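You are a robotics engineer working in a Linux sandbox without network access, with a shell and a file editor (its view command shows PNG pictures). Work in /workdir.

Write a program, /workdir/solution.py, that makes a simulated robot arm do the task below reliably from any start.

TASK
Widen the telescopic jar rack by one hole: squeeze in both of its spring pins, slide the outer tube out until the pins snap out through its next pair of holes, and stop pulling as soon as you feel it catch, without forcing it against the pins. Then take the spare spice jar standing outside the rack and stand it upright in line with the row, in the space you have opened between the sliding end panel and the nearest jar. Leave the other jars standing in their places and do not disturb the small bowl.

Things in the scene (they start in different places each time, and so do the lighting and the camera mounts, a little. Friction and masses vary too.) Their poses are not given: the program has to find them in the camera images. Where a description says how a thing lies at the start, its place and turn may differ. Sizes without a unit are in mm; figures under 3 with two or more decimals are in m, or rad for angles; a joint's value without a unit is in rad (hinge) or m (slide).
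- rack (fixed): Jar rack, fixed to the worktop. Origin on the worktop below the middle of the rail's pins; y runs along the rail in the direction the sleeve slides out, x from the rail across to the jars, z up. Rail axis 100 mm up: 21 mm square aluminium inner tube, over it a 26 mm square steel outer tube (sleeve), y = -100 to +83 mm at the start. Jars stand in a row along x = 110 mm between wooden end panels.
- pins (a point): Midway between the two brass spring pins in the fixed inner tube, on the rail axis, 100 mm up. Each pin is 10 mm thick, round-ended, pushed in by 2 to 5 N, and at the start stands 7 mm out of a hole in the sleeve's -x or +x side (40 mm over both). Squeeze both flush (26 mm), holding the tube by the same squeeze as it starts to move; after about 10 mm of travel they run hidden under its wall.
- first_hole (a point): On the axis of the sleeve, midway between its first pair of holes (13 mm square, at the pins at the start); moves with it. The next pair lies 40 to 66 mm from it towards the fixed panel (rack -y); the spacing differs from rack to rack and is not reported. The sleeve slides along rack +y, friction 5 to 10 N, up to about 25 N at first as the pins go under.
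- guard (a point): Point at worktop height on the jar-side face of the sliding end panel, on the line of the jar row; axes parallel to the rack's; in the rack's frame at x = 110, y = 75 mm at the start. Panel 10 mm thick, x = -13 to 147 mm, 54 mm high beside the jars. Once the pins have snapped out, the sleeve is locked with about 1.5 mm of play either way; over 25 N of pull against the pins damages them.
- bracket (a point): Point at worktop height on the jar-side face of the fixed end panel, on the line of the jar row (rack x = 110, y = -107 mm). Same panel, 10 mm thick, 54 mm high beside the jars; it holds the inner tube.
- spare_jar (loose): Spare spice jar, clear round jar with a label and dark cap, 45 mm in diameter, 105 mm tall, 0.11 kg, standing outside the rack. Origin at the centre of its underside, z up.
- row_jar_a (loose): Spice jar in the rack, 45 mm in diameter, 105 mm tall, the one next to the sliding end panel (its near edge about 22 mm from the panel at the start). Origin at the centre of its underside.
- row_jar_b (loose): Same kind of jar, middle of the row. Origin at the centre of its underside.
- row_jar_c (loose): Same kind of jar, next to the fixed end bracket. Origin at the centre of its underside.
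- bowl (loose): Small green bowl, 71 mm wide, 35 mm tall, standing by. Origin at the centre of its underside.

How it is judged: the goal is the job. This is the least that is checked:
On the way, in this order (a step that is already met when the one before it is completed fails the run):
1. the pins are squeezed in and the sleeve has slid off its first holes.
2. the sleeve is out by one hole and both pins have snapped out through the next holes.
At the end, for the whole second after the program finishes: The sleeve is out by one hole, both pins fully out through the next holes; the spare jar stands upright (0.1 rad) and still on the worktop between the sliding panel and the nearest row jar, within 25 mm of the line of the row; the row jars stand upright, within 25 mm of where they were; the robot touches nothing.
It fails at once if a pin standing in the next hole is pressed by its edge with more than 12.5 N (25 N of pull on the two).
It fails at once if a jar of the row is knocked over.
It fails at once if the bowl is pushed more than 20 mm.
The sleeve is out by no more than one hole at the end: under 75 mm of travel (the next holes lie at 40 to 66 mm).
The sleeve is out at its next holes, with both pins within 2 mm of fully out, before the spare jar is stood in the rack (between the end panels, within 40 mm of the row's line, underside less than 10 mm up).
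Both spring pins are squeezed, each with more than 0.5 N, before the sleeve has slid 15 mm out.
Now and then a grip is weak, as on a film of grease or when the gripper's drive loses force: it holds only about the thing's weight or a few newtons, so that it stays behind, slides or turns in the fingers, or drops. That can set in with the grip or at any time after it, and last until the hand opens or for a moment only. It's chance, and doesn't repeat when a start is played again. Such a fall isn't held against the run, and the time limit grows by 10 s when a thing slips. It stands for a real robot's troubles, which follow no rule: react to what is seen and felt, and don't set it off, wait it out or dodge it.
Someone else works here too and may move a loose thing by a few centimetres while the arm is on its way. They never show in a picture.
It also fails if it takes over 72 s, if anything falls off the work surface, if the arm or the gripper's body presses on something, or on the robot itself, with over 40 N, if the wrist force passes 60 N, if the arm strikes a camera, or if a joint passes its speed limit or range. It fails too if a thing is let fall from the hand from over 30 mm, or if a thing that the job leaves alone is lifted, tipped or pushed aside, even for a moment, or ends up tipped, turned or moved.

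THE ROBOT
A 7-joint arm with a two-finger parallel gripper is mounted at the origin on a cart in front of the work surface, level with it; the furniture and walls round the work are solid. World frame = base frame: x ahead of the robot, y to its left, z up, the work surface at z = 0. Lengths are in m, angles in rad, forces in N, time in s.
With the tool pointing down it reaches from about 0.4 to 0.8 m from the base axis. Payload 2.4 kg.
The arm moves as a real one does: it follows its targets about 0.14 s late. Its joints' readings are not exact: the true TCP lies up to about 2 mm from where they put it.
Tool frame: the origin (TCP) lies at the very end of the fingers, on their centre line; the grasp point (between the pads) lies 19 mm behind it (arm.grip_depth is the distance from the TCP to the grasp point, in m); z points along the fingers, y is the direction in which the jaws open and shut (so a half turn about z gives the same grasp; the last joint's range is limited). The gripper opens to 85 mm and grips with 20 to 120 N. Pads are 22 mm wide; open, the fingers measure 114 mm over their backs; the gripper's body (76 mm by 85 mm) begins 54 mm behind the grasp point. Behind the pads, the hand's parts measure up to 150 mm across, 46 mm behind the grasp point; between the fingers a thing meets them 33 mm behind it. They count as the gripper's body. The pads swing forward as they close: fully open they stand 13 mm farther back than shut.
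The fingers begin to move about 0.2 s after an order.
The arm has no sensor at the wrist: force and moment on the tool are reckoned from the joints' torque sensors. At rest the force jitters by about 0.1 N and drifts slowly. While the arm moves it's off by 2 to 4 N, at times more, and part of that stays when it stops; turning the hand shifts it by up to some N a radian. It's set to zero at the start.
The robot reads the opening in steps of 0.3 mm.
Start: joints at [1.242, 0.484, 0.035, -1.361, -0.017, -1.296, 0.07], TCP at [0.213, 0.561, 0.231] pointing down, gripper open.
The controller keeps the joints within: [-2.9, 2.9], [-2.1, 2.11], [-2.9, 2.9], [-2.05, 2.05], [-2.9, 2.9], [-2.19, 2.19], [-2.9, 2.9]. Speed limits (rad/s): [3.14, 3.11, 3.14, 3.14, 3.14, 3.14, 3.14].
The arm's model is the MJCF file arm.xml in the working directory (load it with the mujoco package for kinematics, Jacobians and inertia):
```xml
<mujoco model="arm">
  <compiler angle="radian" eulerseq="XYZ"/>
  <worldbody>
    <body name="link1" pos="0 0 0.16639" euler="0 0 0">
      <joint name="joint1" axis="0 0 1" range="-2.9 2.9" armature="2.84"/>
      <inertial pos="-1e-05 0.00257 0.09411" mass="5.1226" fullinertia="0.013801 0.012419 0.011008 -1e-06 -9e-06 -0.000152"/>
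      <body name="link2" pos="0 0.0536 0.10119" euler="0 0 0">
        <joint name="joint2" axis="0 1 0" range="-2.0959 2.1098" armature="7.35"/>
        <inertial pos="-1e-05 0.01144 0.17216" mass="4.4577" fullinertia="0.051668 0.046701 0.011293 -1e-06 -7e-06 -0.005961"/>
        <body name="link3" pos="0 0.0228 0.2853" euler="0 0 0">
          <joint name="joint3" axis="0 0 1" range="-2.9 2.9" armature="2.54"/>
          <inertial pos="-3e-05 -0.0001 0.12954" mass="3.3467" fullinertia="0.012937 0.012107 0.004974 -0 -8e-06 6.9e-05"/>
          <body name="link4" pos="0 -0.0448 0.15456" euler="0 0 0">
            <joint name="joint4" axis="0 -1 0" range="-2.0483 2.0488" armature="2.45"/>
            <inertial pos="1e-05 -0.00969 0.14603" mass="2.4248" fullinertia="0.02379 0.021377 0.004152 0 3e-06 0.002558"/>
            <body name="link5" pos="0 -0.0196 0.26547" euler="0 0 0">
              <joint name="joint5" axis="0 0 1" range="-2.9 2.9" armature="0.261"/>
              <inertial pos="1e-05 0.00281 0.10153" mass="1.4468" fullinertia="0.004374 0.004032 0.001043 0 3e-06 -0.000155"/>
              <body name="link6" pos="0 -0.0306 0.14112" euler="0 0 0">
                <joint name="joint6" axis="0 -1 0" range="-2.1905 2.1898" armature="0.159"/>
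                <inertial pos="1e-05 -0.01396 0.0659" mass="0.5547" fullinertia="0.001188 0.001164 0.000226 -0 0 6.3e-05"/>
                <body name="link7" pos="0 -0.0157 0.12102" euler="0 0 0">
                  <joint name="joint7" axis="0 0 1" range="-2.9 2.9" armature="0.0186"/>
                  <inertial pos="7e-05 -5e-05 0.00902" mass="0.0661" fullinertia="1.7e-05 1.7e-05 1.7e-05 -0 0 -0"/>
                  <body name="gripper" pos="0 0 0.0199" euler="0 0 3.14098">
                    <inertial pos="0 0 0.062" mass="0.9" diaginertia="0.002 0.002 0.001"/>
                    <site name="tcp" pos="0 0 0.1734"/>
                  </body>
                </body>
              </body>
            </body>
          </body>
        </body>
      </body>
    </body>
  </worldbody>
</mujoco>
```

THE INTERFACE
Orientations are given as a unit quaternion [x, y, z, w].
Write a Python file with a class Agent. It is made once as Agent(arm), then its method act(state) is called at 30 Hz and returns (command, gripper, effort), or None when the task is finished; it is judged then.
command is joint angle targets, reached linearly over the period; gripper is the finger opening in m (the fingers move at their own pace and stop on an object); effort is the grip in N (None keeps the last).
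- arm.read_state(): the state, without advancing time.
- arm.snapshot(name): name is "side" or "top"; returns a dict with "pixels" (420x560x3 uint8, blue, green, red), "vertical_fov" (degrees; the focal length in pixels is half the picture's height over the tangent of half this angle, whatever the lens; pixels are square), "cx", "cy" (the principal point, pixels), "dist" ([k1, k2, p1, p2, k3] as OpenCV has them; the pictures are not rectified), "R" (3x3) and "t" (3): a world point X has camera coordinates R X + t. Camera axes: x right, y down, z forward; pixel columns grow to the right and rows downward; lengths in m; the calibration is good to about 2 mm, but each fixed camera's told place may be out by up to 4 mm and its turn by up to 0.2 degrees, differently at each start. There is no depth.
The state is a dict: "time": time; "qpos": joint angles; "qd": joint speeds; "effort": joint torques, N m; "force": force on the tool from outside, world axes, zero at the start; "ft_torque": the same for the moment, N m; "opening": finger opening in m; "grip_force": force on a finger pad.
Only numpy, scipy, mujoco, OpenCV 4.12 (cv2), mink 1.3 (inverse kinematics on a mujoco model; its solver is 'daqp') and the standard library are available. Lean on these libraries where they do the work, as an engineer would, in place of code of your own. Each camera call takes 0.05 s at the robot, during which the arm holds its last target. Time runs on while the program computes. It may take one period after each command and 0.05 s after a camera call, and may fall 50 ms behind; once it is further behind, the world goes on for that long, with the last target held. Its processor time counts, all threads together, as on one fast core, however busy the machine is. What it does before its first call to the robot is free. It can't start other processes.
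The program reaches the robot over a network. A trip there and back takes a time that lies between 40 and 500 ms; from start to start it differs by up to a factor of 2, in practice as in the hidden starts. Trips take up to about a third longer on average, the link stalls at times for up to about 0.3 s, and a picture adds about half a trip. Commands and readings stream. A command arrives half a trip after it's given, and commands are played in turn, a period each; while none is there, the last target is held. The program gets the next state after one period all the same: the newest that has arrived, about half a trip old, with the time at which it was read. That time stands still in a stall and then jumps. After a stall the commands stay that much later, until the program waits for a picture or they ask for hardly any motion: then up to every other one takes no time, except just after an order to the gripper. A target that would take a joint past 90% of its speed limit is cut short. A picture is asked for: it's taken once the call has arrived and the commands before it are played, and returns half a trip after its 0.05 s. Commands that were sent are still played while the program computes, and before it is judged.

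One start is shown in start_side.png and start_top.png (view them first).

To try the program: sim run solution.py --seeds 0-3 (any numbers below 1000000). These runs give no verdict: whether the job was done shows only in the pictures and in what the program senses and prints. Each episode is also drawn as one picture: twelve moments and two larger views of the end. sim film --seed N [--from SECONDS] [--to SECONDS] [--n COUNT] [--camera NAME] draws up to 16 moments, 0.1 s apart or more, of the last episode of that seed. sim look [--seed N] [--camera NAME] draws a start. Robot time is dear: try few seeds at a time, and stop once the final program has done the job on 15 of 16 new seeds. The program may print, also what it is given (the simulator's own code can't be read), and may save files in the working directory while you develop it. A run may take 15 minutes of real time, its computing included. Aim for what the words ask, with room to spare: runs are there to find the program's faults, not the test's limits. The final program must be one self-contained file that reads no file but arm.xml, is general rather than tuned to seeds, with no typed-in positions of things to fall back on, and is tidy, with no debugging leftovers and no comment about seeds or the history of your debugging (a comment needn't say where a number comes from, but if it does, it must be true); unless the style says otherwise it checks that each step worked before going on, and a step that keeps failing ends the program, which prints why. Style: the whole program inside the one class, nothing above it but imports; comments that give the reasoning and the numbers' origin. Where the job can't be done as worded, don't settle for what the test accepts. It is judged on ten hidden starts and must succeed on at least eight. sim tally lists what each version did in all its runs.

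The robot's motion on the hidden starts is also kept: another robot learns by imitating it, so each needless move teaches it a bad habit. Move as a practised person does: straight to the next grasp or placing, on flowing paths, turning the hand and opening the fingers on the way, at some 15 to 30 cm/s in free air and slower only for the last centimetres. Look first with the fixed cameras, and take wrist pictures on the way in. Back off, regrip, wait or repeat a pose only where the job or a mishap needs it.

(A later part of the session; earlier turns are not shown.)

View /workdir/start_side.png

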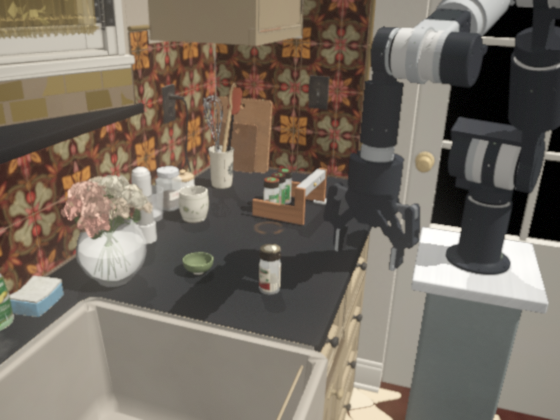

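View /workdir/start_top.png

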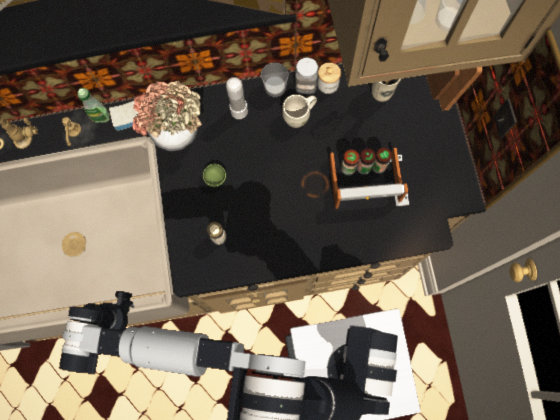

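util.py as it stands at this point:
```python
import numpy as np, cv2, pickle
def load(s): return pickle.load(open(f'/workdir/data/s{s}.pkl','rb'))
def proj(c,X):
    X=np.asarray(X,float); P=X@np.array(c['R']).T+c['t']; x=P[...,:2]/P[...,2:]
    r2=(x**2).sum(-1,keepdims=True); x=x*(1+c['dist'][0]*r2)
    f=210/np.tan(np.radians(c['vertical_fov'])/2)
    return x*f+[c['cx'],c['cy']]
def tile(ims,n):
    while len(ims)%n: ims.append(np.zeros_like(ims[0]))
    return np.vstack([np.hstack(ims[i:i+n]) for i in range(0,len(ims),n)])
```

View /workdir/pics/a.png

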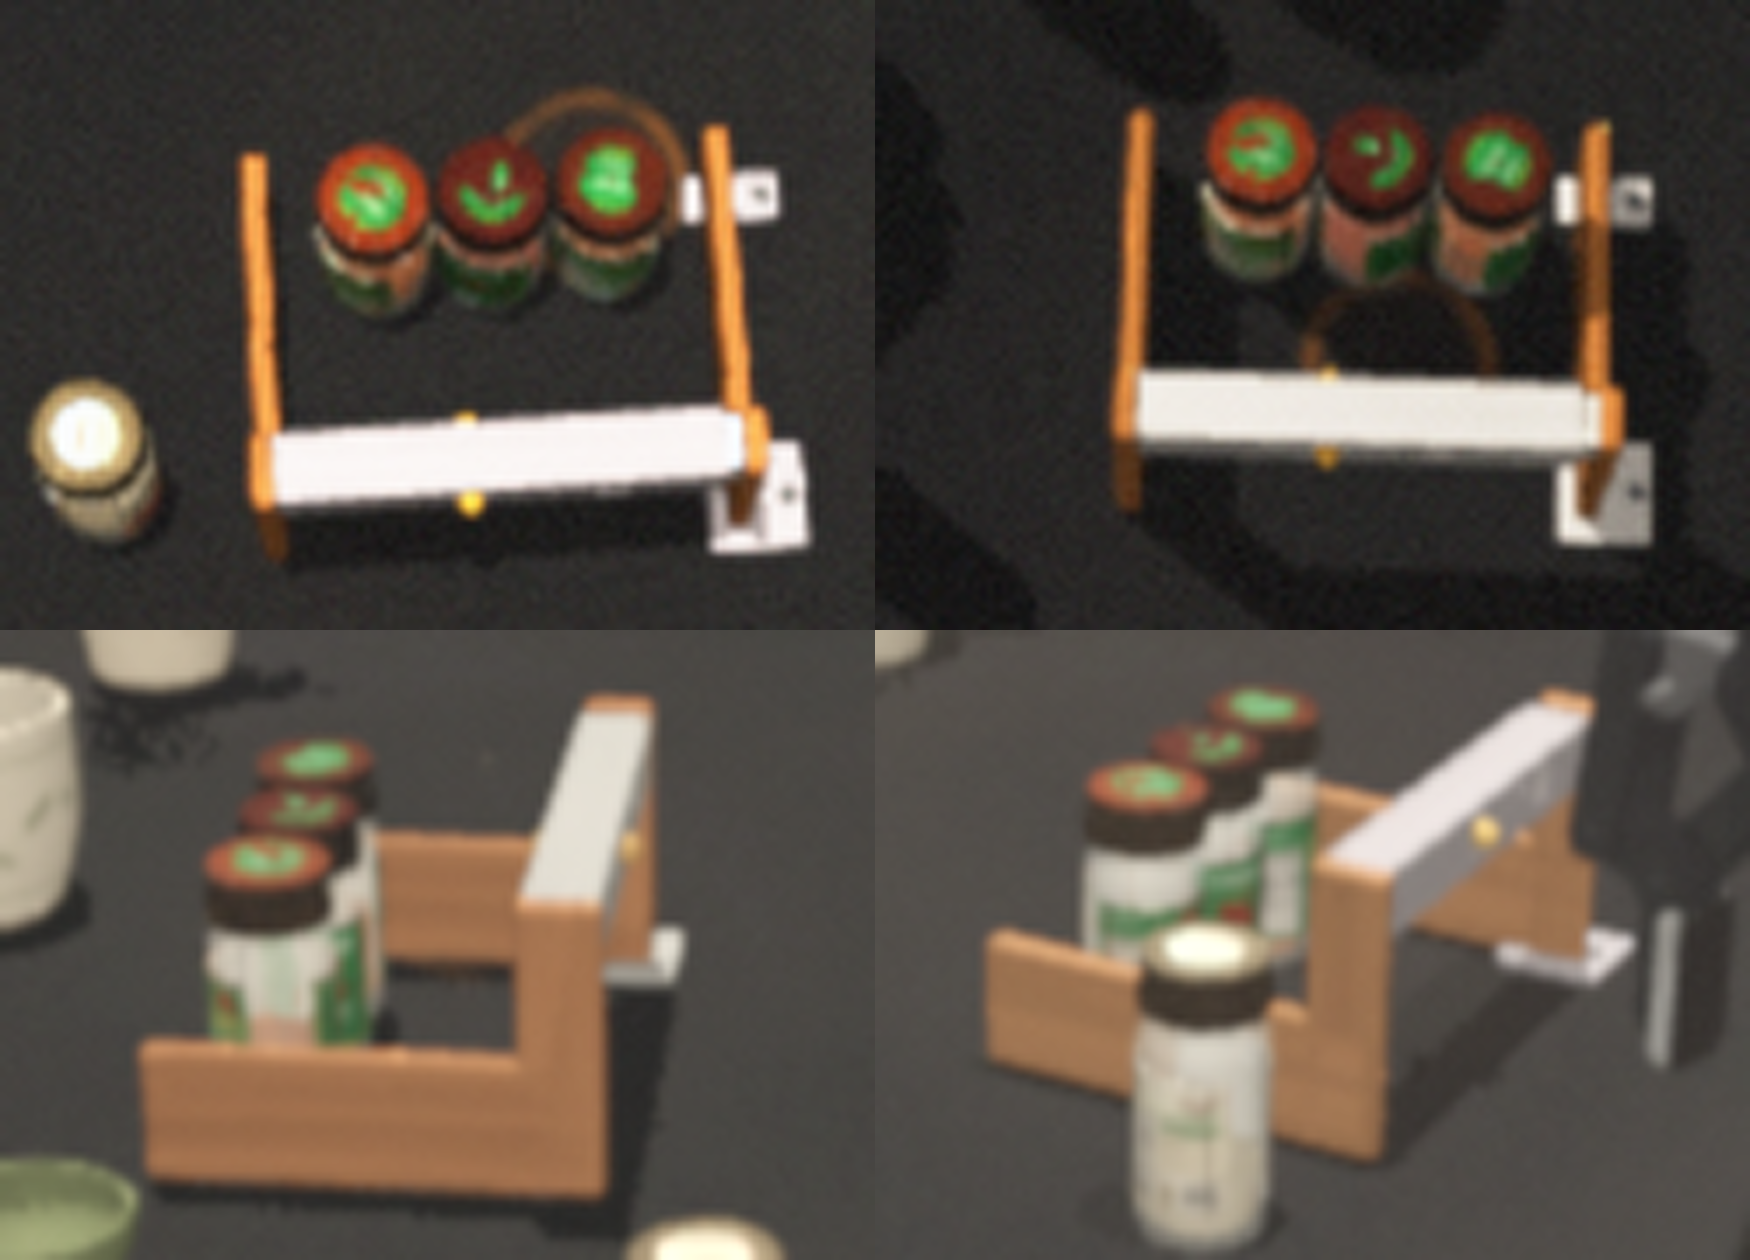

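```bash
cd /workdir; cat >> util.py <<'E'
def rect(c,X):
    p=proj(c,X).astype(np.float32); return cv2.remap(c['pixels'],p[...,0],p[...,1],cv2.INTER_CUBIC)
def plane(x0,x1,y0,y1,z,r=0.002):
    x,y=np.meshgrid(np.arange(x1,x0,-r),np.arange(y1,y0,-r),indexing='ij'); return np.stack([x,y,0*x+z],-1)
E
python -c "
from util import *
X=plane(0.2,1.0,-0.5,0.6,0)
ims=[rect(load(s)['top'],X) for s in range(20)]
ims2=[rect(load(s)['side'],X) for s in range(20)]
cv2.imwrite('pics/a.png',tile([np.mean(ims,0).astype('u1'),np.mean(ims2,0).astype('u1'),ims[4],ims[9]],2))
for box in [(0.7,0.9,-0.05,0.15,0.06),(0.25,0.45,-0.45,-0.2,0)]:
  X=plane(*box,0.001); g=[cv2.cvtColor(rect(load(s)['top'],X),6).astype('f4') for s in range(20)]
  d=np.array([cv2.findTransformECC(g[0],x,np.eye(2,3,dtype='f4'),0,(3,100,1e-5),None,9)[1][:,2] for x in g]); d-=d.mean(0); print(d.T.round(1),d.std(0))
"
```

View /workdir/pics/a.png

```text
[[ 1.6 -4.4 -0.6  4.3  1.5  2.2  2.  -0.7  2.   0.8 -0.7  1.4  0.   2.1
  -4.  -2.1  4.8 -0.3 -4.7 -5.3]
 [-2.9  3.8 -4.7 -0.8  6.9  2.1 -3.4 -4.9  0.7 -6.1  0.5  7.4 -0.8 -3.7
   1.5  1.1  0.3  3.9  0.8 -1.6]] [2.8143358 3.628427 ]
[[-4.  -7.  -0.4  6.4 -2.7  1.4  9.6 -4.7 -1.1  2.7 -3.1 -1.2  1.2  3.5
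  -2.5  1.1  8.  -4.5 -2.1 -0.8]
 [-2.   1.2 -2.7 -2.4  5.   3.  -3.7 -6.   3.2 -3.4 -0.4  7.4  0.3 -4.3
   1.   2.1  1.7  2.1  0.7 -2.8]] [4.2366676 3.3048477]
```

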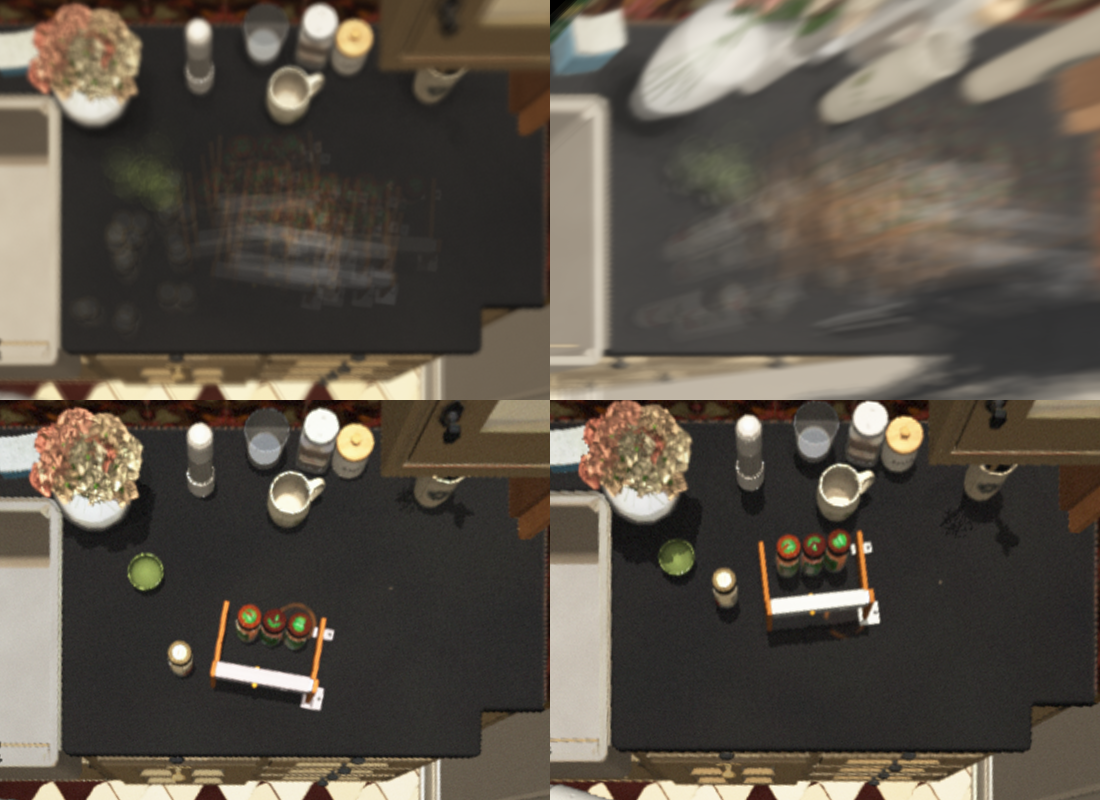

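```bash
cd /workdir; python -c "
from util import *
d=load(0)
cv2.imwrite('pics/a.png',np.vstack([cv2.resize(d[n]['pixels'][:200],None,fx=3,fy=3,interpolation=cv2.INTER_CUBIC) for n in ('top','side')]))
"
```

View /workdir/pics/a.png

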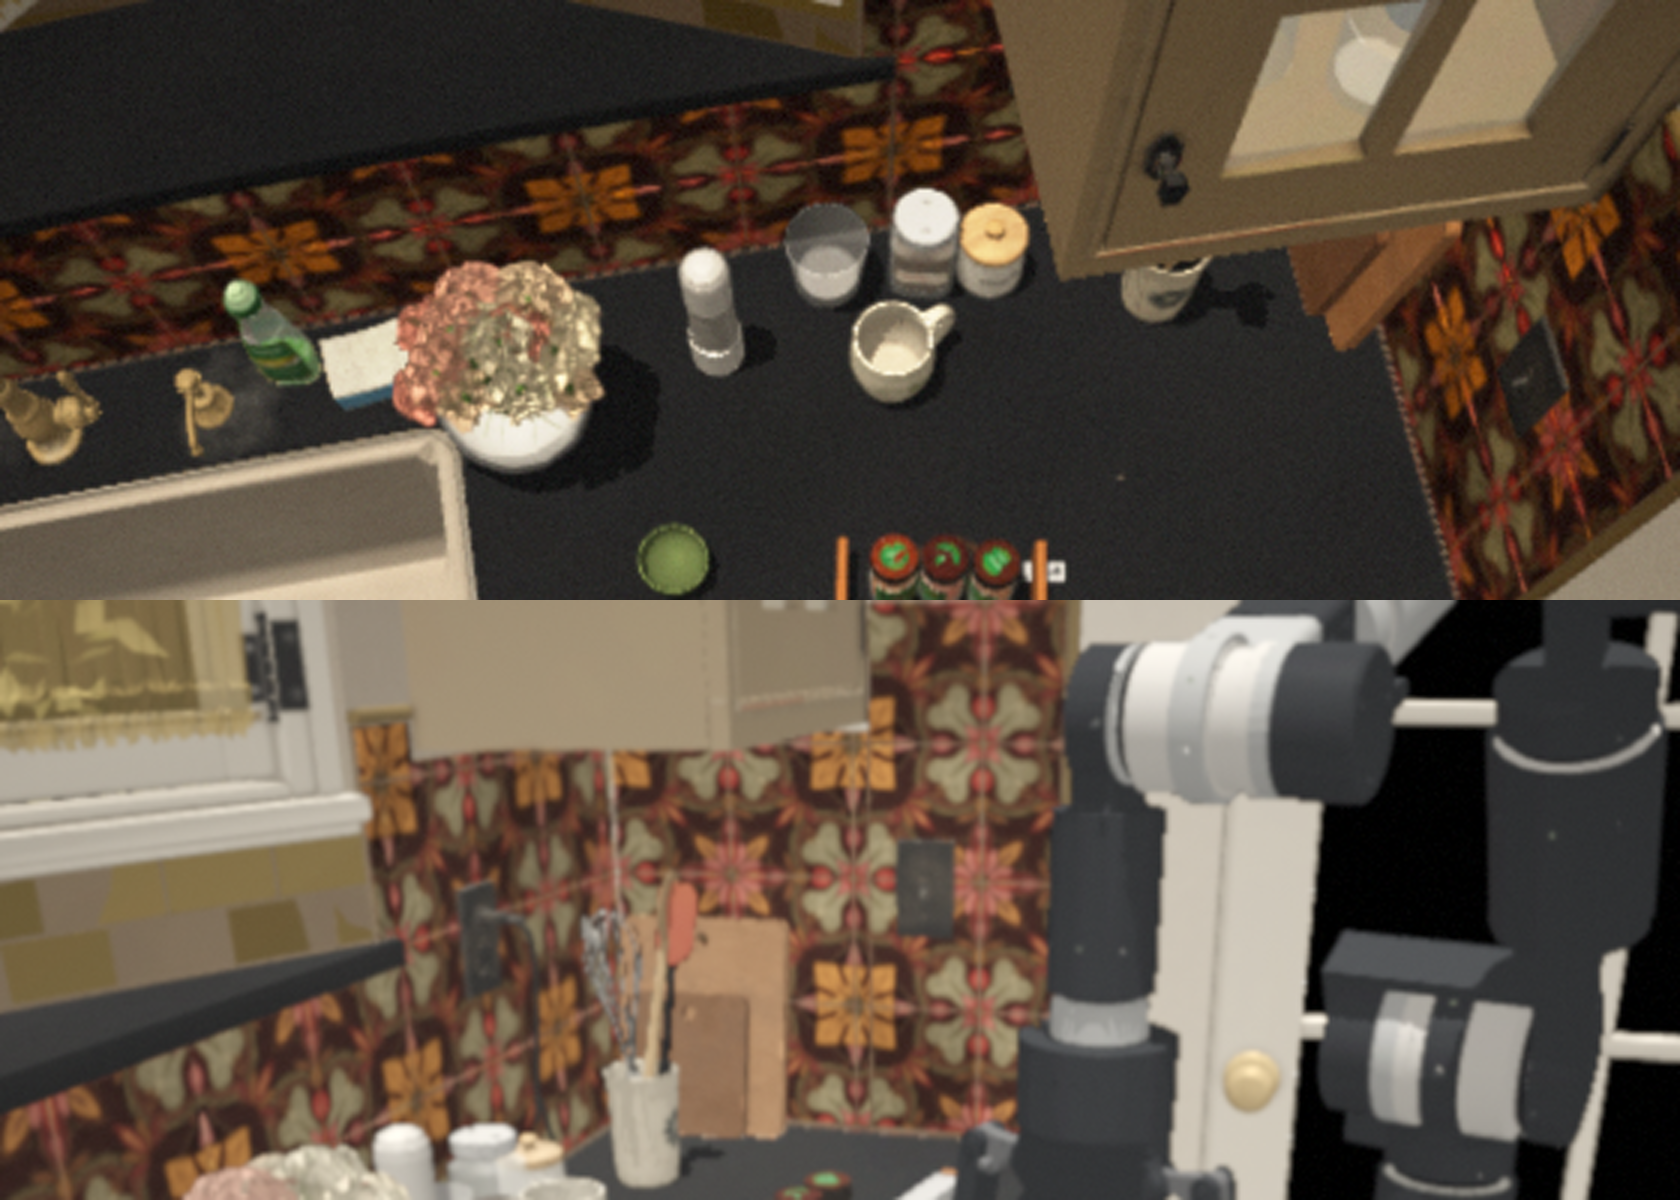

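```bash
cd /workdir; cat > t1.py <<'E'
from util import *
from scipy.optimize import least_squares
d=load(0)
print('cab',least_squares(lambda X:np.r_[proj(d['top'],X)-[354,92.5],proj(d['side'],X)-[243,50]],[.6,0,.5]).x)
acc=[];acc2=[];acc3=[];acc4=[];sd=[]
for s in range(20):
    d=load(s);c=d['top']
    X=plane(0.25,0.85,-0.45,0.6,0.113); im=rect(c,X)
    m=(im.min(2)>130).astype('u1'); m=cv2.morphologyEx(m,cv2.MORPH_OPEN,cv2.getStructuringElement(2,(7,7)))
    best=None
    g=np.minimum(im.min(2),170).astype('f4')
    for a in np.arange(-.6,.6,.01):
        P=plane(-.11,.111,-.11,.111,0)-[.001,.001,0]; u=P[...,0]*np.cos(a)+P[...,1]*np.sin(a); v=-P[...,0]*np.sin(a)+P[...,1]*np.cos(a)
        inn=np.clip((.013-abs(u))/.002+.5,0,1)*np.clip((.09-abs(v+.015))/.002+.5,0,1); out=(abs(u)<.025)&(abs(v+.015)<.1)
        r=cv2.filter2D(g-100,-1,inn.astype('f4'))
        _,mx,_,l=cv2.minMaxLoc(r*(cv2.blur(g,(31,31))<130))
        if best is None or mx>best[0]: best=(mx,a,X[l[1],l[0]])
    _,a,o=best; R=np.array([[np.cos(a),-np.sin(a),0],[np.sin(a),np.cos(a),0],[0,0,1]]); o=o*[1,1,0]
    print(s,o.round(3),round(a,2))
    acc.append(rect(c,plane(-.06,.19,-.15,.2,.113,.0005)@R.T+o)); acc2.append(rect(c,plane(-.06,.19,-.15,.2,.054,.0005)@R.T+o))
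    P=plane(.07,.13,-.11,.03,0,.0005); P=np.stack([0*P[...,0]-.013,P[...,1],P[...,0]],-1)@R.T+o
    sd+= [np.hstack([rect(c,P),rect(d['side'],P)])]
cv2.imwrite('pics/a.png',tile([np.mean(acc,0).astype('u1'),np.mean(acc2,0).astype('u1'),np.max(acc,0),np.max(acc2,0)],2))
cv2.imwrite('pics/b.png',tile(sd,3))
E
python t1.py
```

View /workdir/pics/a.png

View /workdir/pics/b.png

```text
cab [ 0.63536042 -0.0662164   0.47755745]
0 [0.444 0.06  0.   ] -0.2
1 [0.484 0.14  0.   ] 0.18
2 [ 0.484 -0.052  0.   ] -0.16
3 [0.474 0.064 0.   ] 0.03
4 [0.424 0.094 0.   ] -0.17
5 [ 0.478 -0.042  0.   ] -0.09
6 [ 0.42  -0.046  0.   ] -0.04
7 [0.504 0.074 0.   ] -0.11
8 [0.5   0.126 0.   ] 0.12
9 [0.56  0.084 0.   ] 0.11
10 [0.426 0.05  0.   ] -0.14
11 [0.504 0.052 0.   ] -0.19
12 [ 0.426 -0.004  0.   ] -0.14
13 [0.446 0.07  0.   ] -0.1
14 [0.538 0.096 0.   ] 0.15
15 [ 0.436 -0.054  0.   ] -0.18
16 [0.56  0.092 0.   ] -0.06
17 [ 0.486 -0.134  0.   ] -0.05
18 [ 0.472 -0.004  0.   ] -0.17
19 [0.5   0.028 0.   ] -0.18
```

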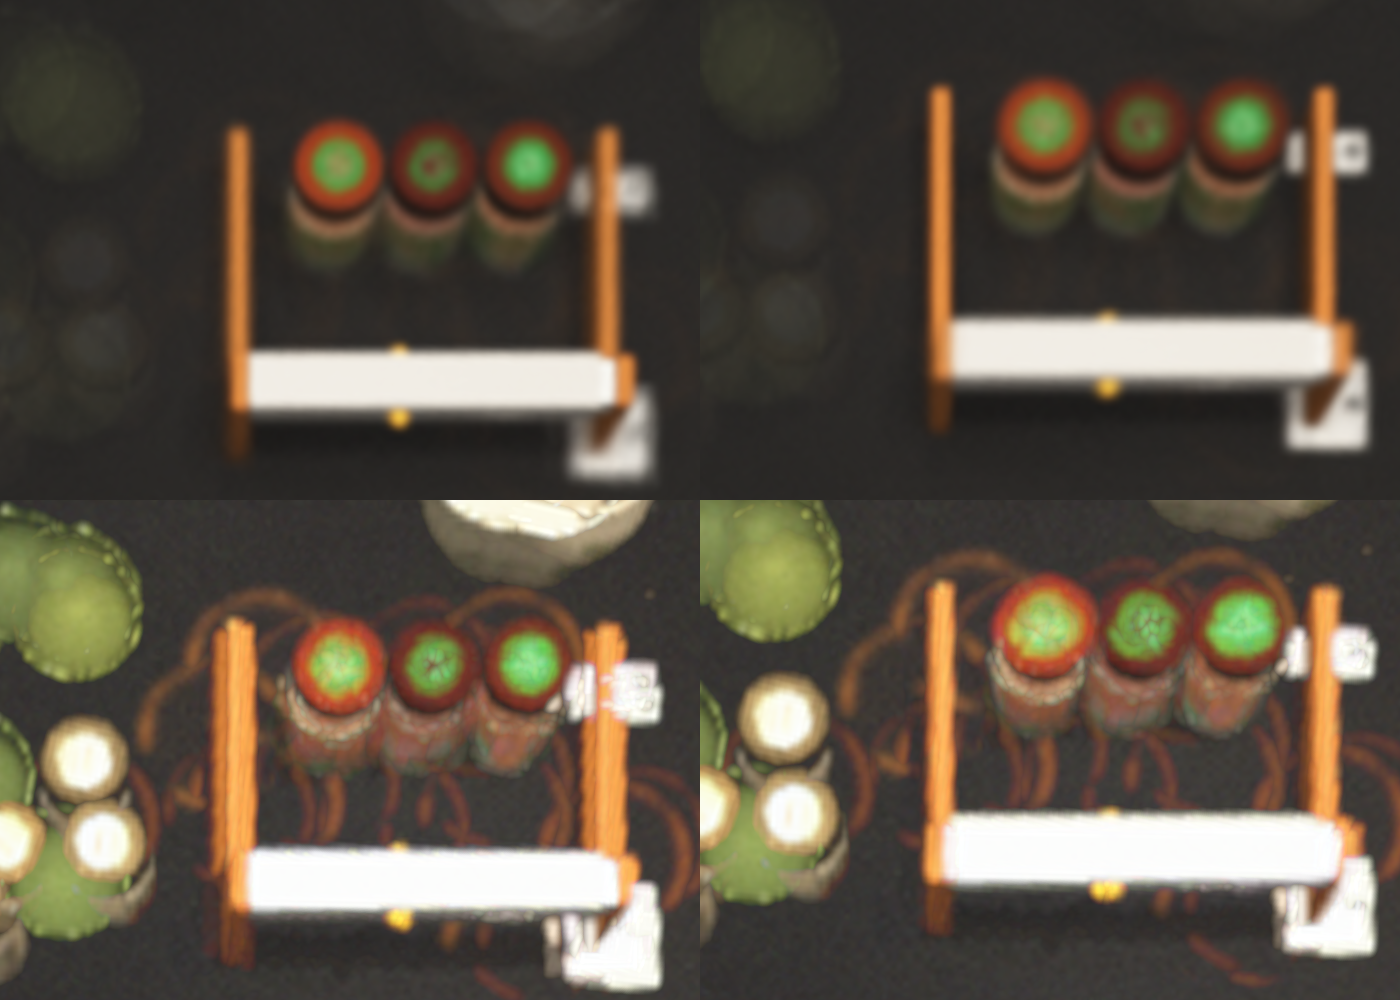

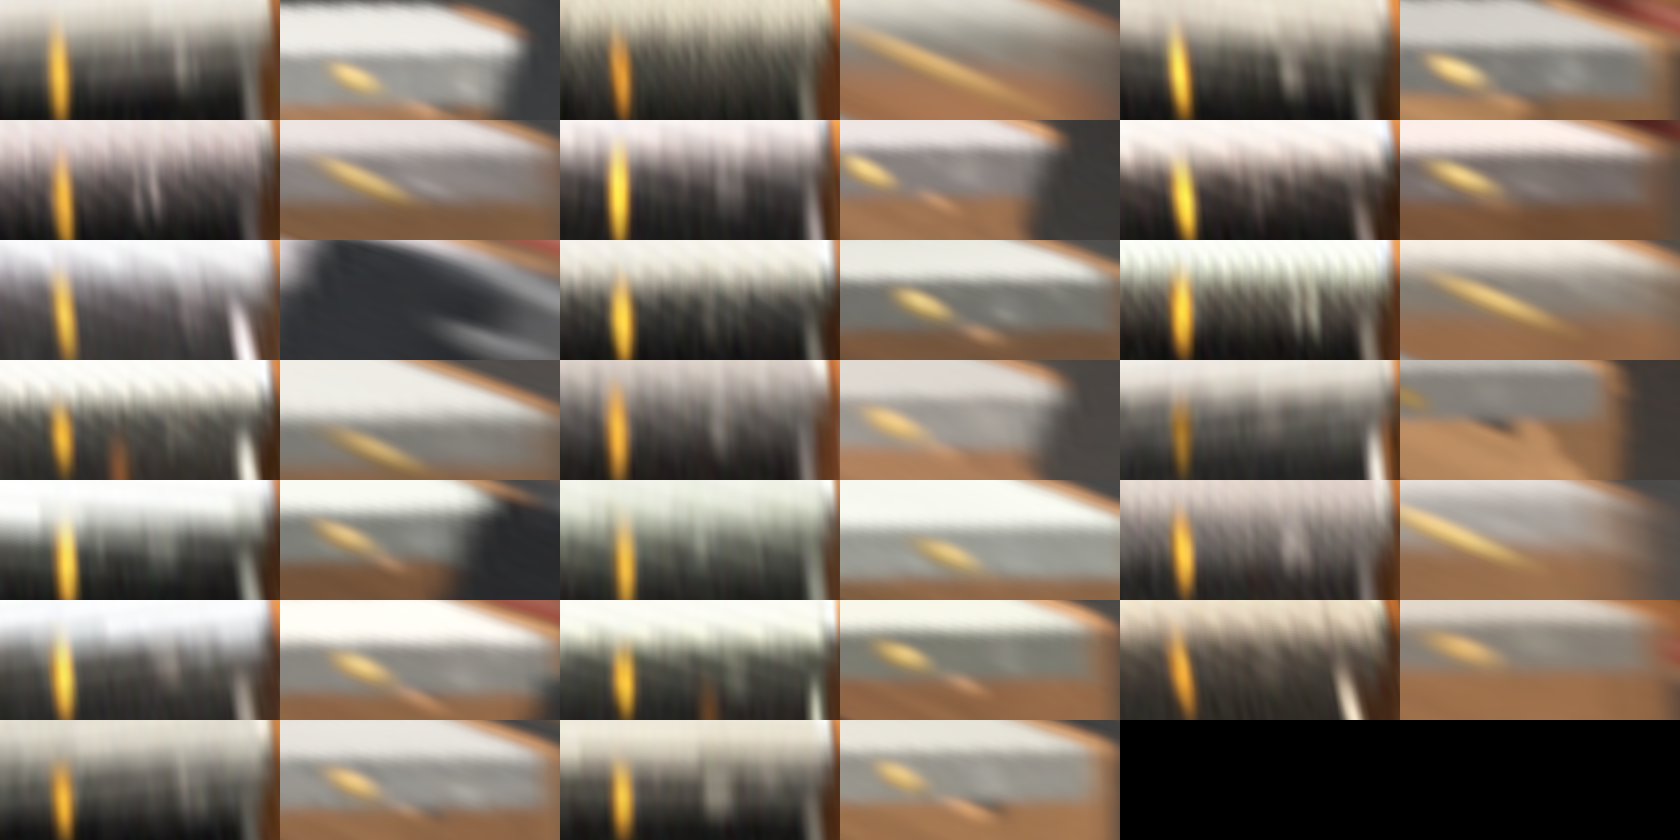

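```bash
cd /workdir; cat > vis.txt <<'E'
    # ------------------------------------------------------------------ seeing

    def _look(self, name):
        """Take a picture, with what has been learnt about that camera's misplacement applied."""
        cam = dict(self.arm.snapshot(name))
        cam["R"] = np.asarray(cam["R"])
        cam["t"] = np.asarray(cam["t"]) - cam["R"] @ self.cam_shift[name]
        bgr = cam["pixels"].astype(np.float32)
        cam["grey"] = cv2.cvtColor(bgr, cv2.COLOR_BGR2GRAY)
        # Steel and the cap's disc are bright even in blue; wood is far redder than blue.
        cam["white"] = np.ascontiguousarray(bgr[..., 0])
        cam["wood"] = np.maximum(bgr[..., 2] - bgr[..., 0], 0)
        return cam

    @staticmethod
    def _project(cam, points):
        """World points to pixels. Both lenses have radial distortion only."""
        p = points @ cam["R"].T + cam["t"]
        uv = p[..., :2] / p[..., 2:]
        r2 = (uv * uv).sum(-1, keepdims=True)
        k1, k2, _, _, k3 = cam["dist"]
        focal = len(cam["pixels"]) / 2 / np.tan(np.radians(cam["vertical_fov"]) / 2)
        return focal * uv * (1 + r2 * (k1 + r2 * (k2 + r2 * k3))) + [cam["cx"], cam["cy"]]

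    @staticmethod
    def _sample(image, pixels):
        return cv2.remap(image, pixels.astype(np.float32), None, cv2.INTER_LINEAR)

    @staticmethod
    def _grid(centre, half, step, axes=((1, 0, 0), (0, 1, 0))):
        """A square of world points round centre, in the plane of the two axes."""
        ticks = np.arange(-half, half + step / 2, step)
        return centre + np.stack(np.meshgrid(ticks, ticks), -1) @ np.asarray(axes, float)

    def _edge_score(self, cam, edges, origins, turn):
        """Mean contrast across the model's edges, for each of several nearby rack origins."""
        total = 0.0
        for channel, start, end, inward in edges:
            line = turn.apply(np.linspace(start, end, 22)[1:-1] / 1000)
            pixels = self._project(cam, origins[:, None] + line)
            along = pixels[0, -1] - pixels[0, 0]
            normal = np.array([-along[1], along[0]]) / np.linalg.norm(along)
            inside = self._project(cam, origins[0] + line[0] + turn.apply(inward) / 1000)
            normal *= np.sign(normal @ (inside - pixels[0, 0]))
            step = (self._sample(cam[channel], pixels + normal)
                    - self._sample(cam[channel], pixels - normal))
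            total = total + step.mean(1)
        return total / len(edges)

    def _find_rack(self, top):
        """Origin and turn of the rack: the sleeve-sized white bar that has the panels' edges."""
        step = 0.003
        grid = self._grid([0.55, 0, self.RAIL_Z + self.TUBE / 2], 0.5, step)
        flat = self._sample(top["white"], self._project(top, grid))

        def misfit(pose):
            origin = np.array([[pose[0], pose[1], 0]])
            turn = Rotation.from_euler("z", pose[2])
            return -self._edge_score(top, self.EDGES_ABOVE, origin, turn)[0]

        guesses = []
        for level in (90, 130, 170):  # the lighting varies
            mask = cv2.morphologyEx(np.uint8(flat > level), cv2.MORPH_OPEN, np.ones((5, 5)))
            for blob in cv2.findContours(mask, cv2.RETR_LIST, cv2.CHAIN_APPROX_NONE)[0]:
                width, length = np.sort(cv2.minAreaRect(blob)[1]) * step
                if 0.015 < width < 0.065 and 0.15 < length < 0.23:  # a foot plate may join on
                    dx, dy, col, row = cv2.fitLine(blob, cv2.DIST_L2, 0, 0.01, 0.01).ravel()
                    for y_axis in np.array([[dx, dy], [-dx, -dy]], float):
                        # The bare metal spans y = -107 to 75 mm: the pins lie 16 mm off its middle.
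                        xy = grid[0, 0, :2] + step * np.array([col, row]) + 0.016 * y_axis
                        guesses.append(np.r_[xy, np.arctan2(-y_axis[0], y_axis[1])])
        self._require(guesses, "the rack's sleeve is not in the top picture")
        for guess in sorted(guesses, key=misfit):
            simplex = guess + np.vstack([np.zeros(3), np.diag([0.003, 0.003, 0.03])])
            fit = minimize(misfit, guess, method="Nelder-Mead",
                           options={"initial_simplex": simplex, "xatol": 5e-4, "fatol": 0.1})
            self.dbg = -fit.fun
            if -fit.fun > self.MIN_RACK_CONTRAST:
                return np.r_[fit.x[:2], 0], Rotation.from_euler("z", fit.x[2])
        raise self.Failure("nothing in the top picture fits the rack")

    def _find_jar(self, cam, near, reach):
        """Foot of the spare jar within reach of near, or None if it isn't seen standing there.

        It is known by its cap, which no other jar shares: a white disc in a tan rim, over a dark
        band and pale shoulders. Sizes and grey levels are read off the start pictures; the match
        is a correlation, so only their ratios count.
        """
        eye = -cam["R"].T @ cam["t"] - near
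        facing = np.arctan2(eye[1], eye[0])
        all_round = np.linspace(0, 2 * np.pi, 16, endpoint=False)
        front = facing + np.linspace(-1, 1, 9)
        rings = [(4, 105, all_round, 240), (11, 105, all_round, 240), (18, 105, all_round, 150)]
        if eye[2] > np.hypot(eye[0], eye[1]):  # from above: dark worktop beyond the rim
            rings += [(27, 105, facing + np.linspace(1.5, 4.8, 12), 45), (22, 94, front, 70)]
        else:
            rings += [(22, 99, front, 60), (22, 93, front, 60), (22, 80, front, 170)]
        model = np.array([[r * np.cos(a), r * np.sin(a), z, grey]
                          for r, z, angles, grey in rings for a in angles])
        shades = model[:, 3] - model[:, 3].mean()

        def match(feet):
            seen = self._sample(cam["grey"], self._project(cam, feet[:, None] + model[:, :3] / 1000))
            seen -= seen.mean(1, keepdims=True)
            score = seen @ shades / (np.linalg.norm(seen, axis=1) + 30) / np.linalg.norm(shades)
            self.dbg2 = feet, score
            return feet[score.argmax()], score.max()

        feet = self._grid(near * [1, 1, 0], reach, 0.003)
        cap = self._sample(cam["white"], self._project(cam, feet + self.JAR_HEIGHT * self.UP))
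        # Only a bright patch with darker surroundings is worth the full match.
        disc = cv2.blur(cap, (5, 5))
        feet = feet[(disc > 70) & (disc > 1.25 * cv2.blur(cap, (15, 15)))]
        if not len(feet):
            return None
        foot, _ = match(feet)
        f, s = self.dbg2; far = np.linalg.norm(f - foot, axis=1) > .02
        foot, score = match(self._grid(foot, 0.004, 0.0005).reshape(-1, 3))
        self.dbg = (round(float(score), 2), round(float(s[far].max()), 2) if far.any() else 0)
        return foot if score > self.MIN_JAR_MATCH else None

    def _survey(self):
        """Find the rack and the spare jar, and reconcile the two cameras on the rack."""
        top, side = self._look("top"), self._look("side")
        self.rack, self.turn = self._find_rack(top)
        self.d1 = self.dbg
        self.across, self.along, _ = self.turn.as_matrix().T
        self.jar = self._find_jar(top, self.rack, 0.55)
        self.d2 = self.dbg
        self._require(self.jar is not None, "the spare jar is not in the top picture")

        # Slide the model across the side camera's line of sight until it fits that picture too.
        sight = self.rack + side["R"].T @ side["t"]
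        axes = null_space(sight[None]).T
        seen = self.rack
        for half, step in ((0.018, 0.0015), (0.0015, 0.0003)):
            origins = self._grid(seen, half, step, axes).reshape(-1, 3)
            sc = self._edge_score(side, self.EDGES_PANEL, origins, self.turn)
            seen = origins[sc.argmax()]
        self.d3 = sc.max()
        # Both cameras are about equally far out, so least squares shares the gap between them.
        gap = seen - self.rack
        self.gap = axes @ gap
        shift = np.linalg.lstsq(np.vstack([axes[:, :2], np.eye(2)]), np.r_[axes @ gap, 0, 0],
                                rcond=None)[0]
        self.cam_shift["side"] = -gap
        self._shift_scene(np.r_[shift, 0])

    def _shift_scene(self, shift):
        """Move everything seen, and the cameras that saw it, by a correction common to all."""
        self.rack, self.jar = self.rack + shift, self.jar + shift
        self.cam_shift = {name: old + shift for name, old in self.cam_shift.items()}

    def _sleeve_travel(self, side):
        """How far the sliding panel has come out, good to about 2 mm."""
        travels = np.arange(-0.01, 0.085, 0.0005)
        origins = self.rack + travels[:, None] * self.along
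        return travels[self._edge_score(side, self.EDGES_PANEL, origins, self.turn).argmax()]
E
cat > head.txt <<'E'
import cv2
import mink
import mujoco
import numpy as np
from scipy.interpolate import BSpline
from scipy.linalg import null_space
from scipy.ndimage import gaussian_filter1d
from scipy.optimize import minimize
from scipy.spatial.transform import Rotation, Slerp


class Agent:
    class Failure(Exception):
        """A step that cannot be completed."""

    DT = 1 / 30
    UP = np.array([0.0, 0.0, 1.0])
    RAIL_Z, TUBE = 0.100, 0.026
    JAR_HEIGHT, JAR_WIDTH = 0.105, 0.045
    MIN_RACK_CONTRAST = 55
    MIN_JAR_MATCH = 0.75
    EDGES_ABOVE = (
        ("white", (13, -100, 113), (13, 75, 113), (-1, 0, 0)),
        ("white", (-13, -100, 113), (-13, 75, 113), (1, 0, 0)),
        ("white", (-10, 75, 113), (10, 75, 113), (0, -1, 0)),
        ("wood", (35, 75, 54), (145, 75, 54), (0, 1, 0)),
        ("wood", (35, 85, 54), (145, 85, 54), (0, -1, 0)),
        ("wood", (35, -107, 54), (145, -107, 54), (0, -1, 0)),
        ("wood", (35, -117, 54), (145, -117, 54), (0, 1, 0)),
    )
    EDGES_PANEL = (
        ("wood", (-13, 85, 2), (67, 85, 2), (0, 0, 1)),
        ("wood", (67, 85, 2), (147, 85, 2), (0, 0, 1)),
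        ("wood", (20, 75, 54), (80, 75, 54), (0, 0, -1)),
        ("wood", (80, 75, 54), (147, 75, 54), (0, 0, -1)),
        ("wood", (147, 85, 2), (147, 85, 54), (-1, 0, 0)),
        ("wood", (-13, 75, 2), (-13, 75, 85), (1, 0, 0)),
        ("wood", (-13, 75, 113), (13, 75, 113), (0, 0, -1)),
    )

    def _require(self, condition, why):
        if not condition:
            raise self.Failure(why)

E
cat > tv.py <<'E'
from util import *
import time
exec(open('head.txt').read()+open('vis.txt').read())
np.set_printoptions(precision=1,suppress=True)
ims=[]
for s in range(20):
    d=load(s); a=Agent(); a.arm=type('A',(),{'snapshot':staticmethod(lambda n:d[n])}); a.cam_shift={'top':np.zeros(3),'side':np.zeros(3)}
    t=time.process_time(); a._survey(); t1=time.process_time()
    side=a._look('side'); j=a._find_jar(side,a.jar,0.08); tr=a._sleeve_travel(side); t2=time.process_time()
    print(s,a.rack[:2]*1e3,round(a.turn.as_rotvec()[2],3),int(a.d1),a.d2,int(a.d3),a.gap*1e3,'jar',a.turn.inv().apply(a.jar-a.rack)[:2]*1e3,a.dbg,None if j is None else (j-a.jar)[:2]*1e3,round(tr*1e3,1),round(t1-t,2),round(t2-t1,3))
    c=a._project(side,a.rack+a.turn.apply([.06,.08,.05])).astype(int)-[45,35];k=5
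    im=cv2.resize(side['pixels'][c[1]:c[1]+70,c[0]:c[0]+90],None,fx=k,fy=k,interpolation=2)
    for e in a.EDGES_PANEL:
        for p in a._project(side,a.rack+a.turn.apply(np.linspace(e[1],e[2],8)/1e3)): cv2.circle(im,tuple(((p-c+.5)*k).astype(int)),1,(255,255,0),-1)
    ims.append(im)
cv2.imwrite('pics/a.png',tile(ims[:12],4))
E
python tv.py
```

View /workdir/pics/a.png

```text
0 [442.4  62.7] -0.199 116 (0.95, 0.88) 53 [-1.8 -7.8] jar [ -0.7 304.4] (0.95, 0.33) [0.5 0.5] 0.0 0.18 0.009
1 [484.4 139.2] 0.175 112 (0.94, 0.89) 53 [-3.   3.3] jar [-69.2 301.1] (0.95, 0.64) [2. 1.] 0.0 0.17 0.01
2 [484.8 -48.5] -0.168 108 (0.95, 0.89) 58 [ 2.7 -4.5] jar [-137.8  258.6] (0.92, 0.76) [-0.5  1. ] 0.0 0.13 0.01
3 [473.6  63.2] 0.03 113 (0.95, 0.89) 39 [-2.1  2.4] jar [ 60.4 246.3] (0.95, 0.63) [1. 4.] 0.0 0.13 0.009
4 [427.8  96.6] -0.173 128 (0.95, 0.88) 37 [6. 0.] jar [ 19.3 148. ] (0.94, 0.71) [0.5 2. ] 0.0 0.13 0.009
5 [478.2 -41.8] -0.093 132 (0.96, 0.89) 41 [-0.   1.2] jar [ 43.1 274.7] (0.94, 0.48) [0.5 3.5] 0.0 0.13 0.009
6 [419.6 -46.1] -0.057 117 (0.94, 0.88) 52 [-3.6 -1.5] jar [-103.7  384.7] (0.95, 0.5) [2.5 2. ] -0.5 0.13 0.009
7 [502.3  73.4] -0.115 123 (0.95, 0.89) 39 [-3.  -0.3] jar [ -5.7 272.1] (0.95, 0.63) [-0.5  2. ] -0.5 0.13 0.008
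8 [500.4 124.4] 0.109 133 (0.95, 0.88) 41 [-4.8  4.5] jar [ 18.1 198.2] (0.94, 0.6) [1.  3.5] 0.0 0.14 0.009
9 [558.  87.] 0.103 131 (0.96, 0.89) 34 [-0.  -8.1] jar [ 61.6 158. ] (0.94, 0.66) [0.5 2. ] 0.0 0.13 0.009
10 [427.4  53.4] -0.144 112 (0.93, 0.88) 41 [ 0.9 -2.4] jar [-19.9 293.2] (0.93, 0.6) [0. 1.] 0.0 0.13 0.008
11 [511.3  53.2] -0.189 113 (0.95, 0.9) 42 [12.   6.6] jar [ -2.2 216.9] (0.9, 0.49) [ 0.  -0.5] 0.0 0.13 0.009
12 [425.7  -4. ] -0.141 124 (0.95, 0.89) 40 [-0.9  0.6] jar [ 28.3 255.5] (0.95, 0.63) [1.  3.5] 0.0 0.14 0.01
13 [442.8  68.2] -0.099 118 (0.94, 0.89) 47 [-5.7 -1.8] jar [-113.   258.6] (0.95, 0.57) [ 1. -1.] 0.0 0.14 0.01
14 [539.6  96.4] 0.14 102 (0.95, 0.88) 47 [0.6 1.8] jar [-120.9  181.6] (0.95, 0.65) [2.5 2. ] 0.0 0.12 0.009
15 [434.4 -53.1] -0.189 125 (0.94, 0.88) 48 [-3.9 -1.8] jar [-156.   441.1] (0.95, 0.55) [2. 0.] 0.0 0.12 0.01
16 [560.6  90.6] -0.067 131 (0.95, 0.89) 48 [0.9 2.1] jar [-114.9  239.8] (0.95, 0.44) [0.5 3.5] 0.0 0.13 0.01
17 [ 487.1 -134.3] -0.058 111 (0.95, 0.89) 48 [-2.4  5.7] jar [ 47.  391.9] (0.94, 0.6) [-1.   3.5] 0.0 0.13 0.01
18 [470.7  -4.5] -0.17 111 (0.95, 0.88) 51 [-2.4 -0.6] jar [-26.9 361.6] (0.95, 0.44) [1.5 0.5] 0.0 0.15 0.01
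19 [500.2  27.3] -0.177 123 (0.94, 0.9) 55 [0.  2.1] jar [-68.5 323.5] (0.95, 0.32) [0. 2.] 0.0 0.13 0.009
```

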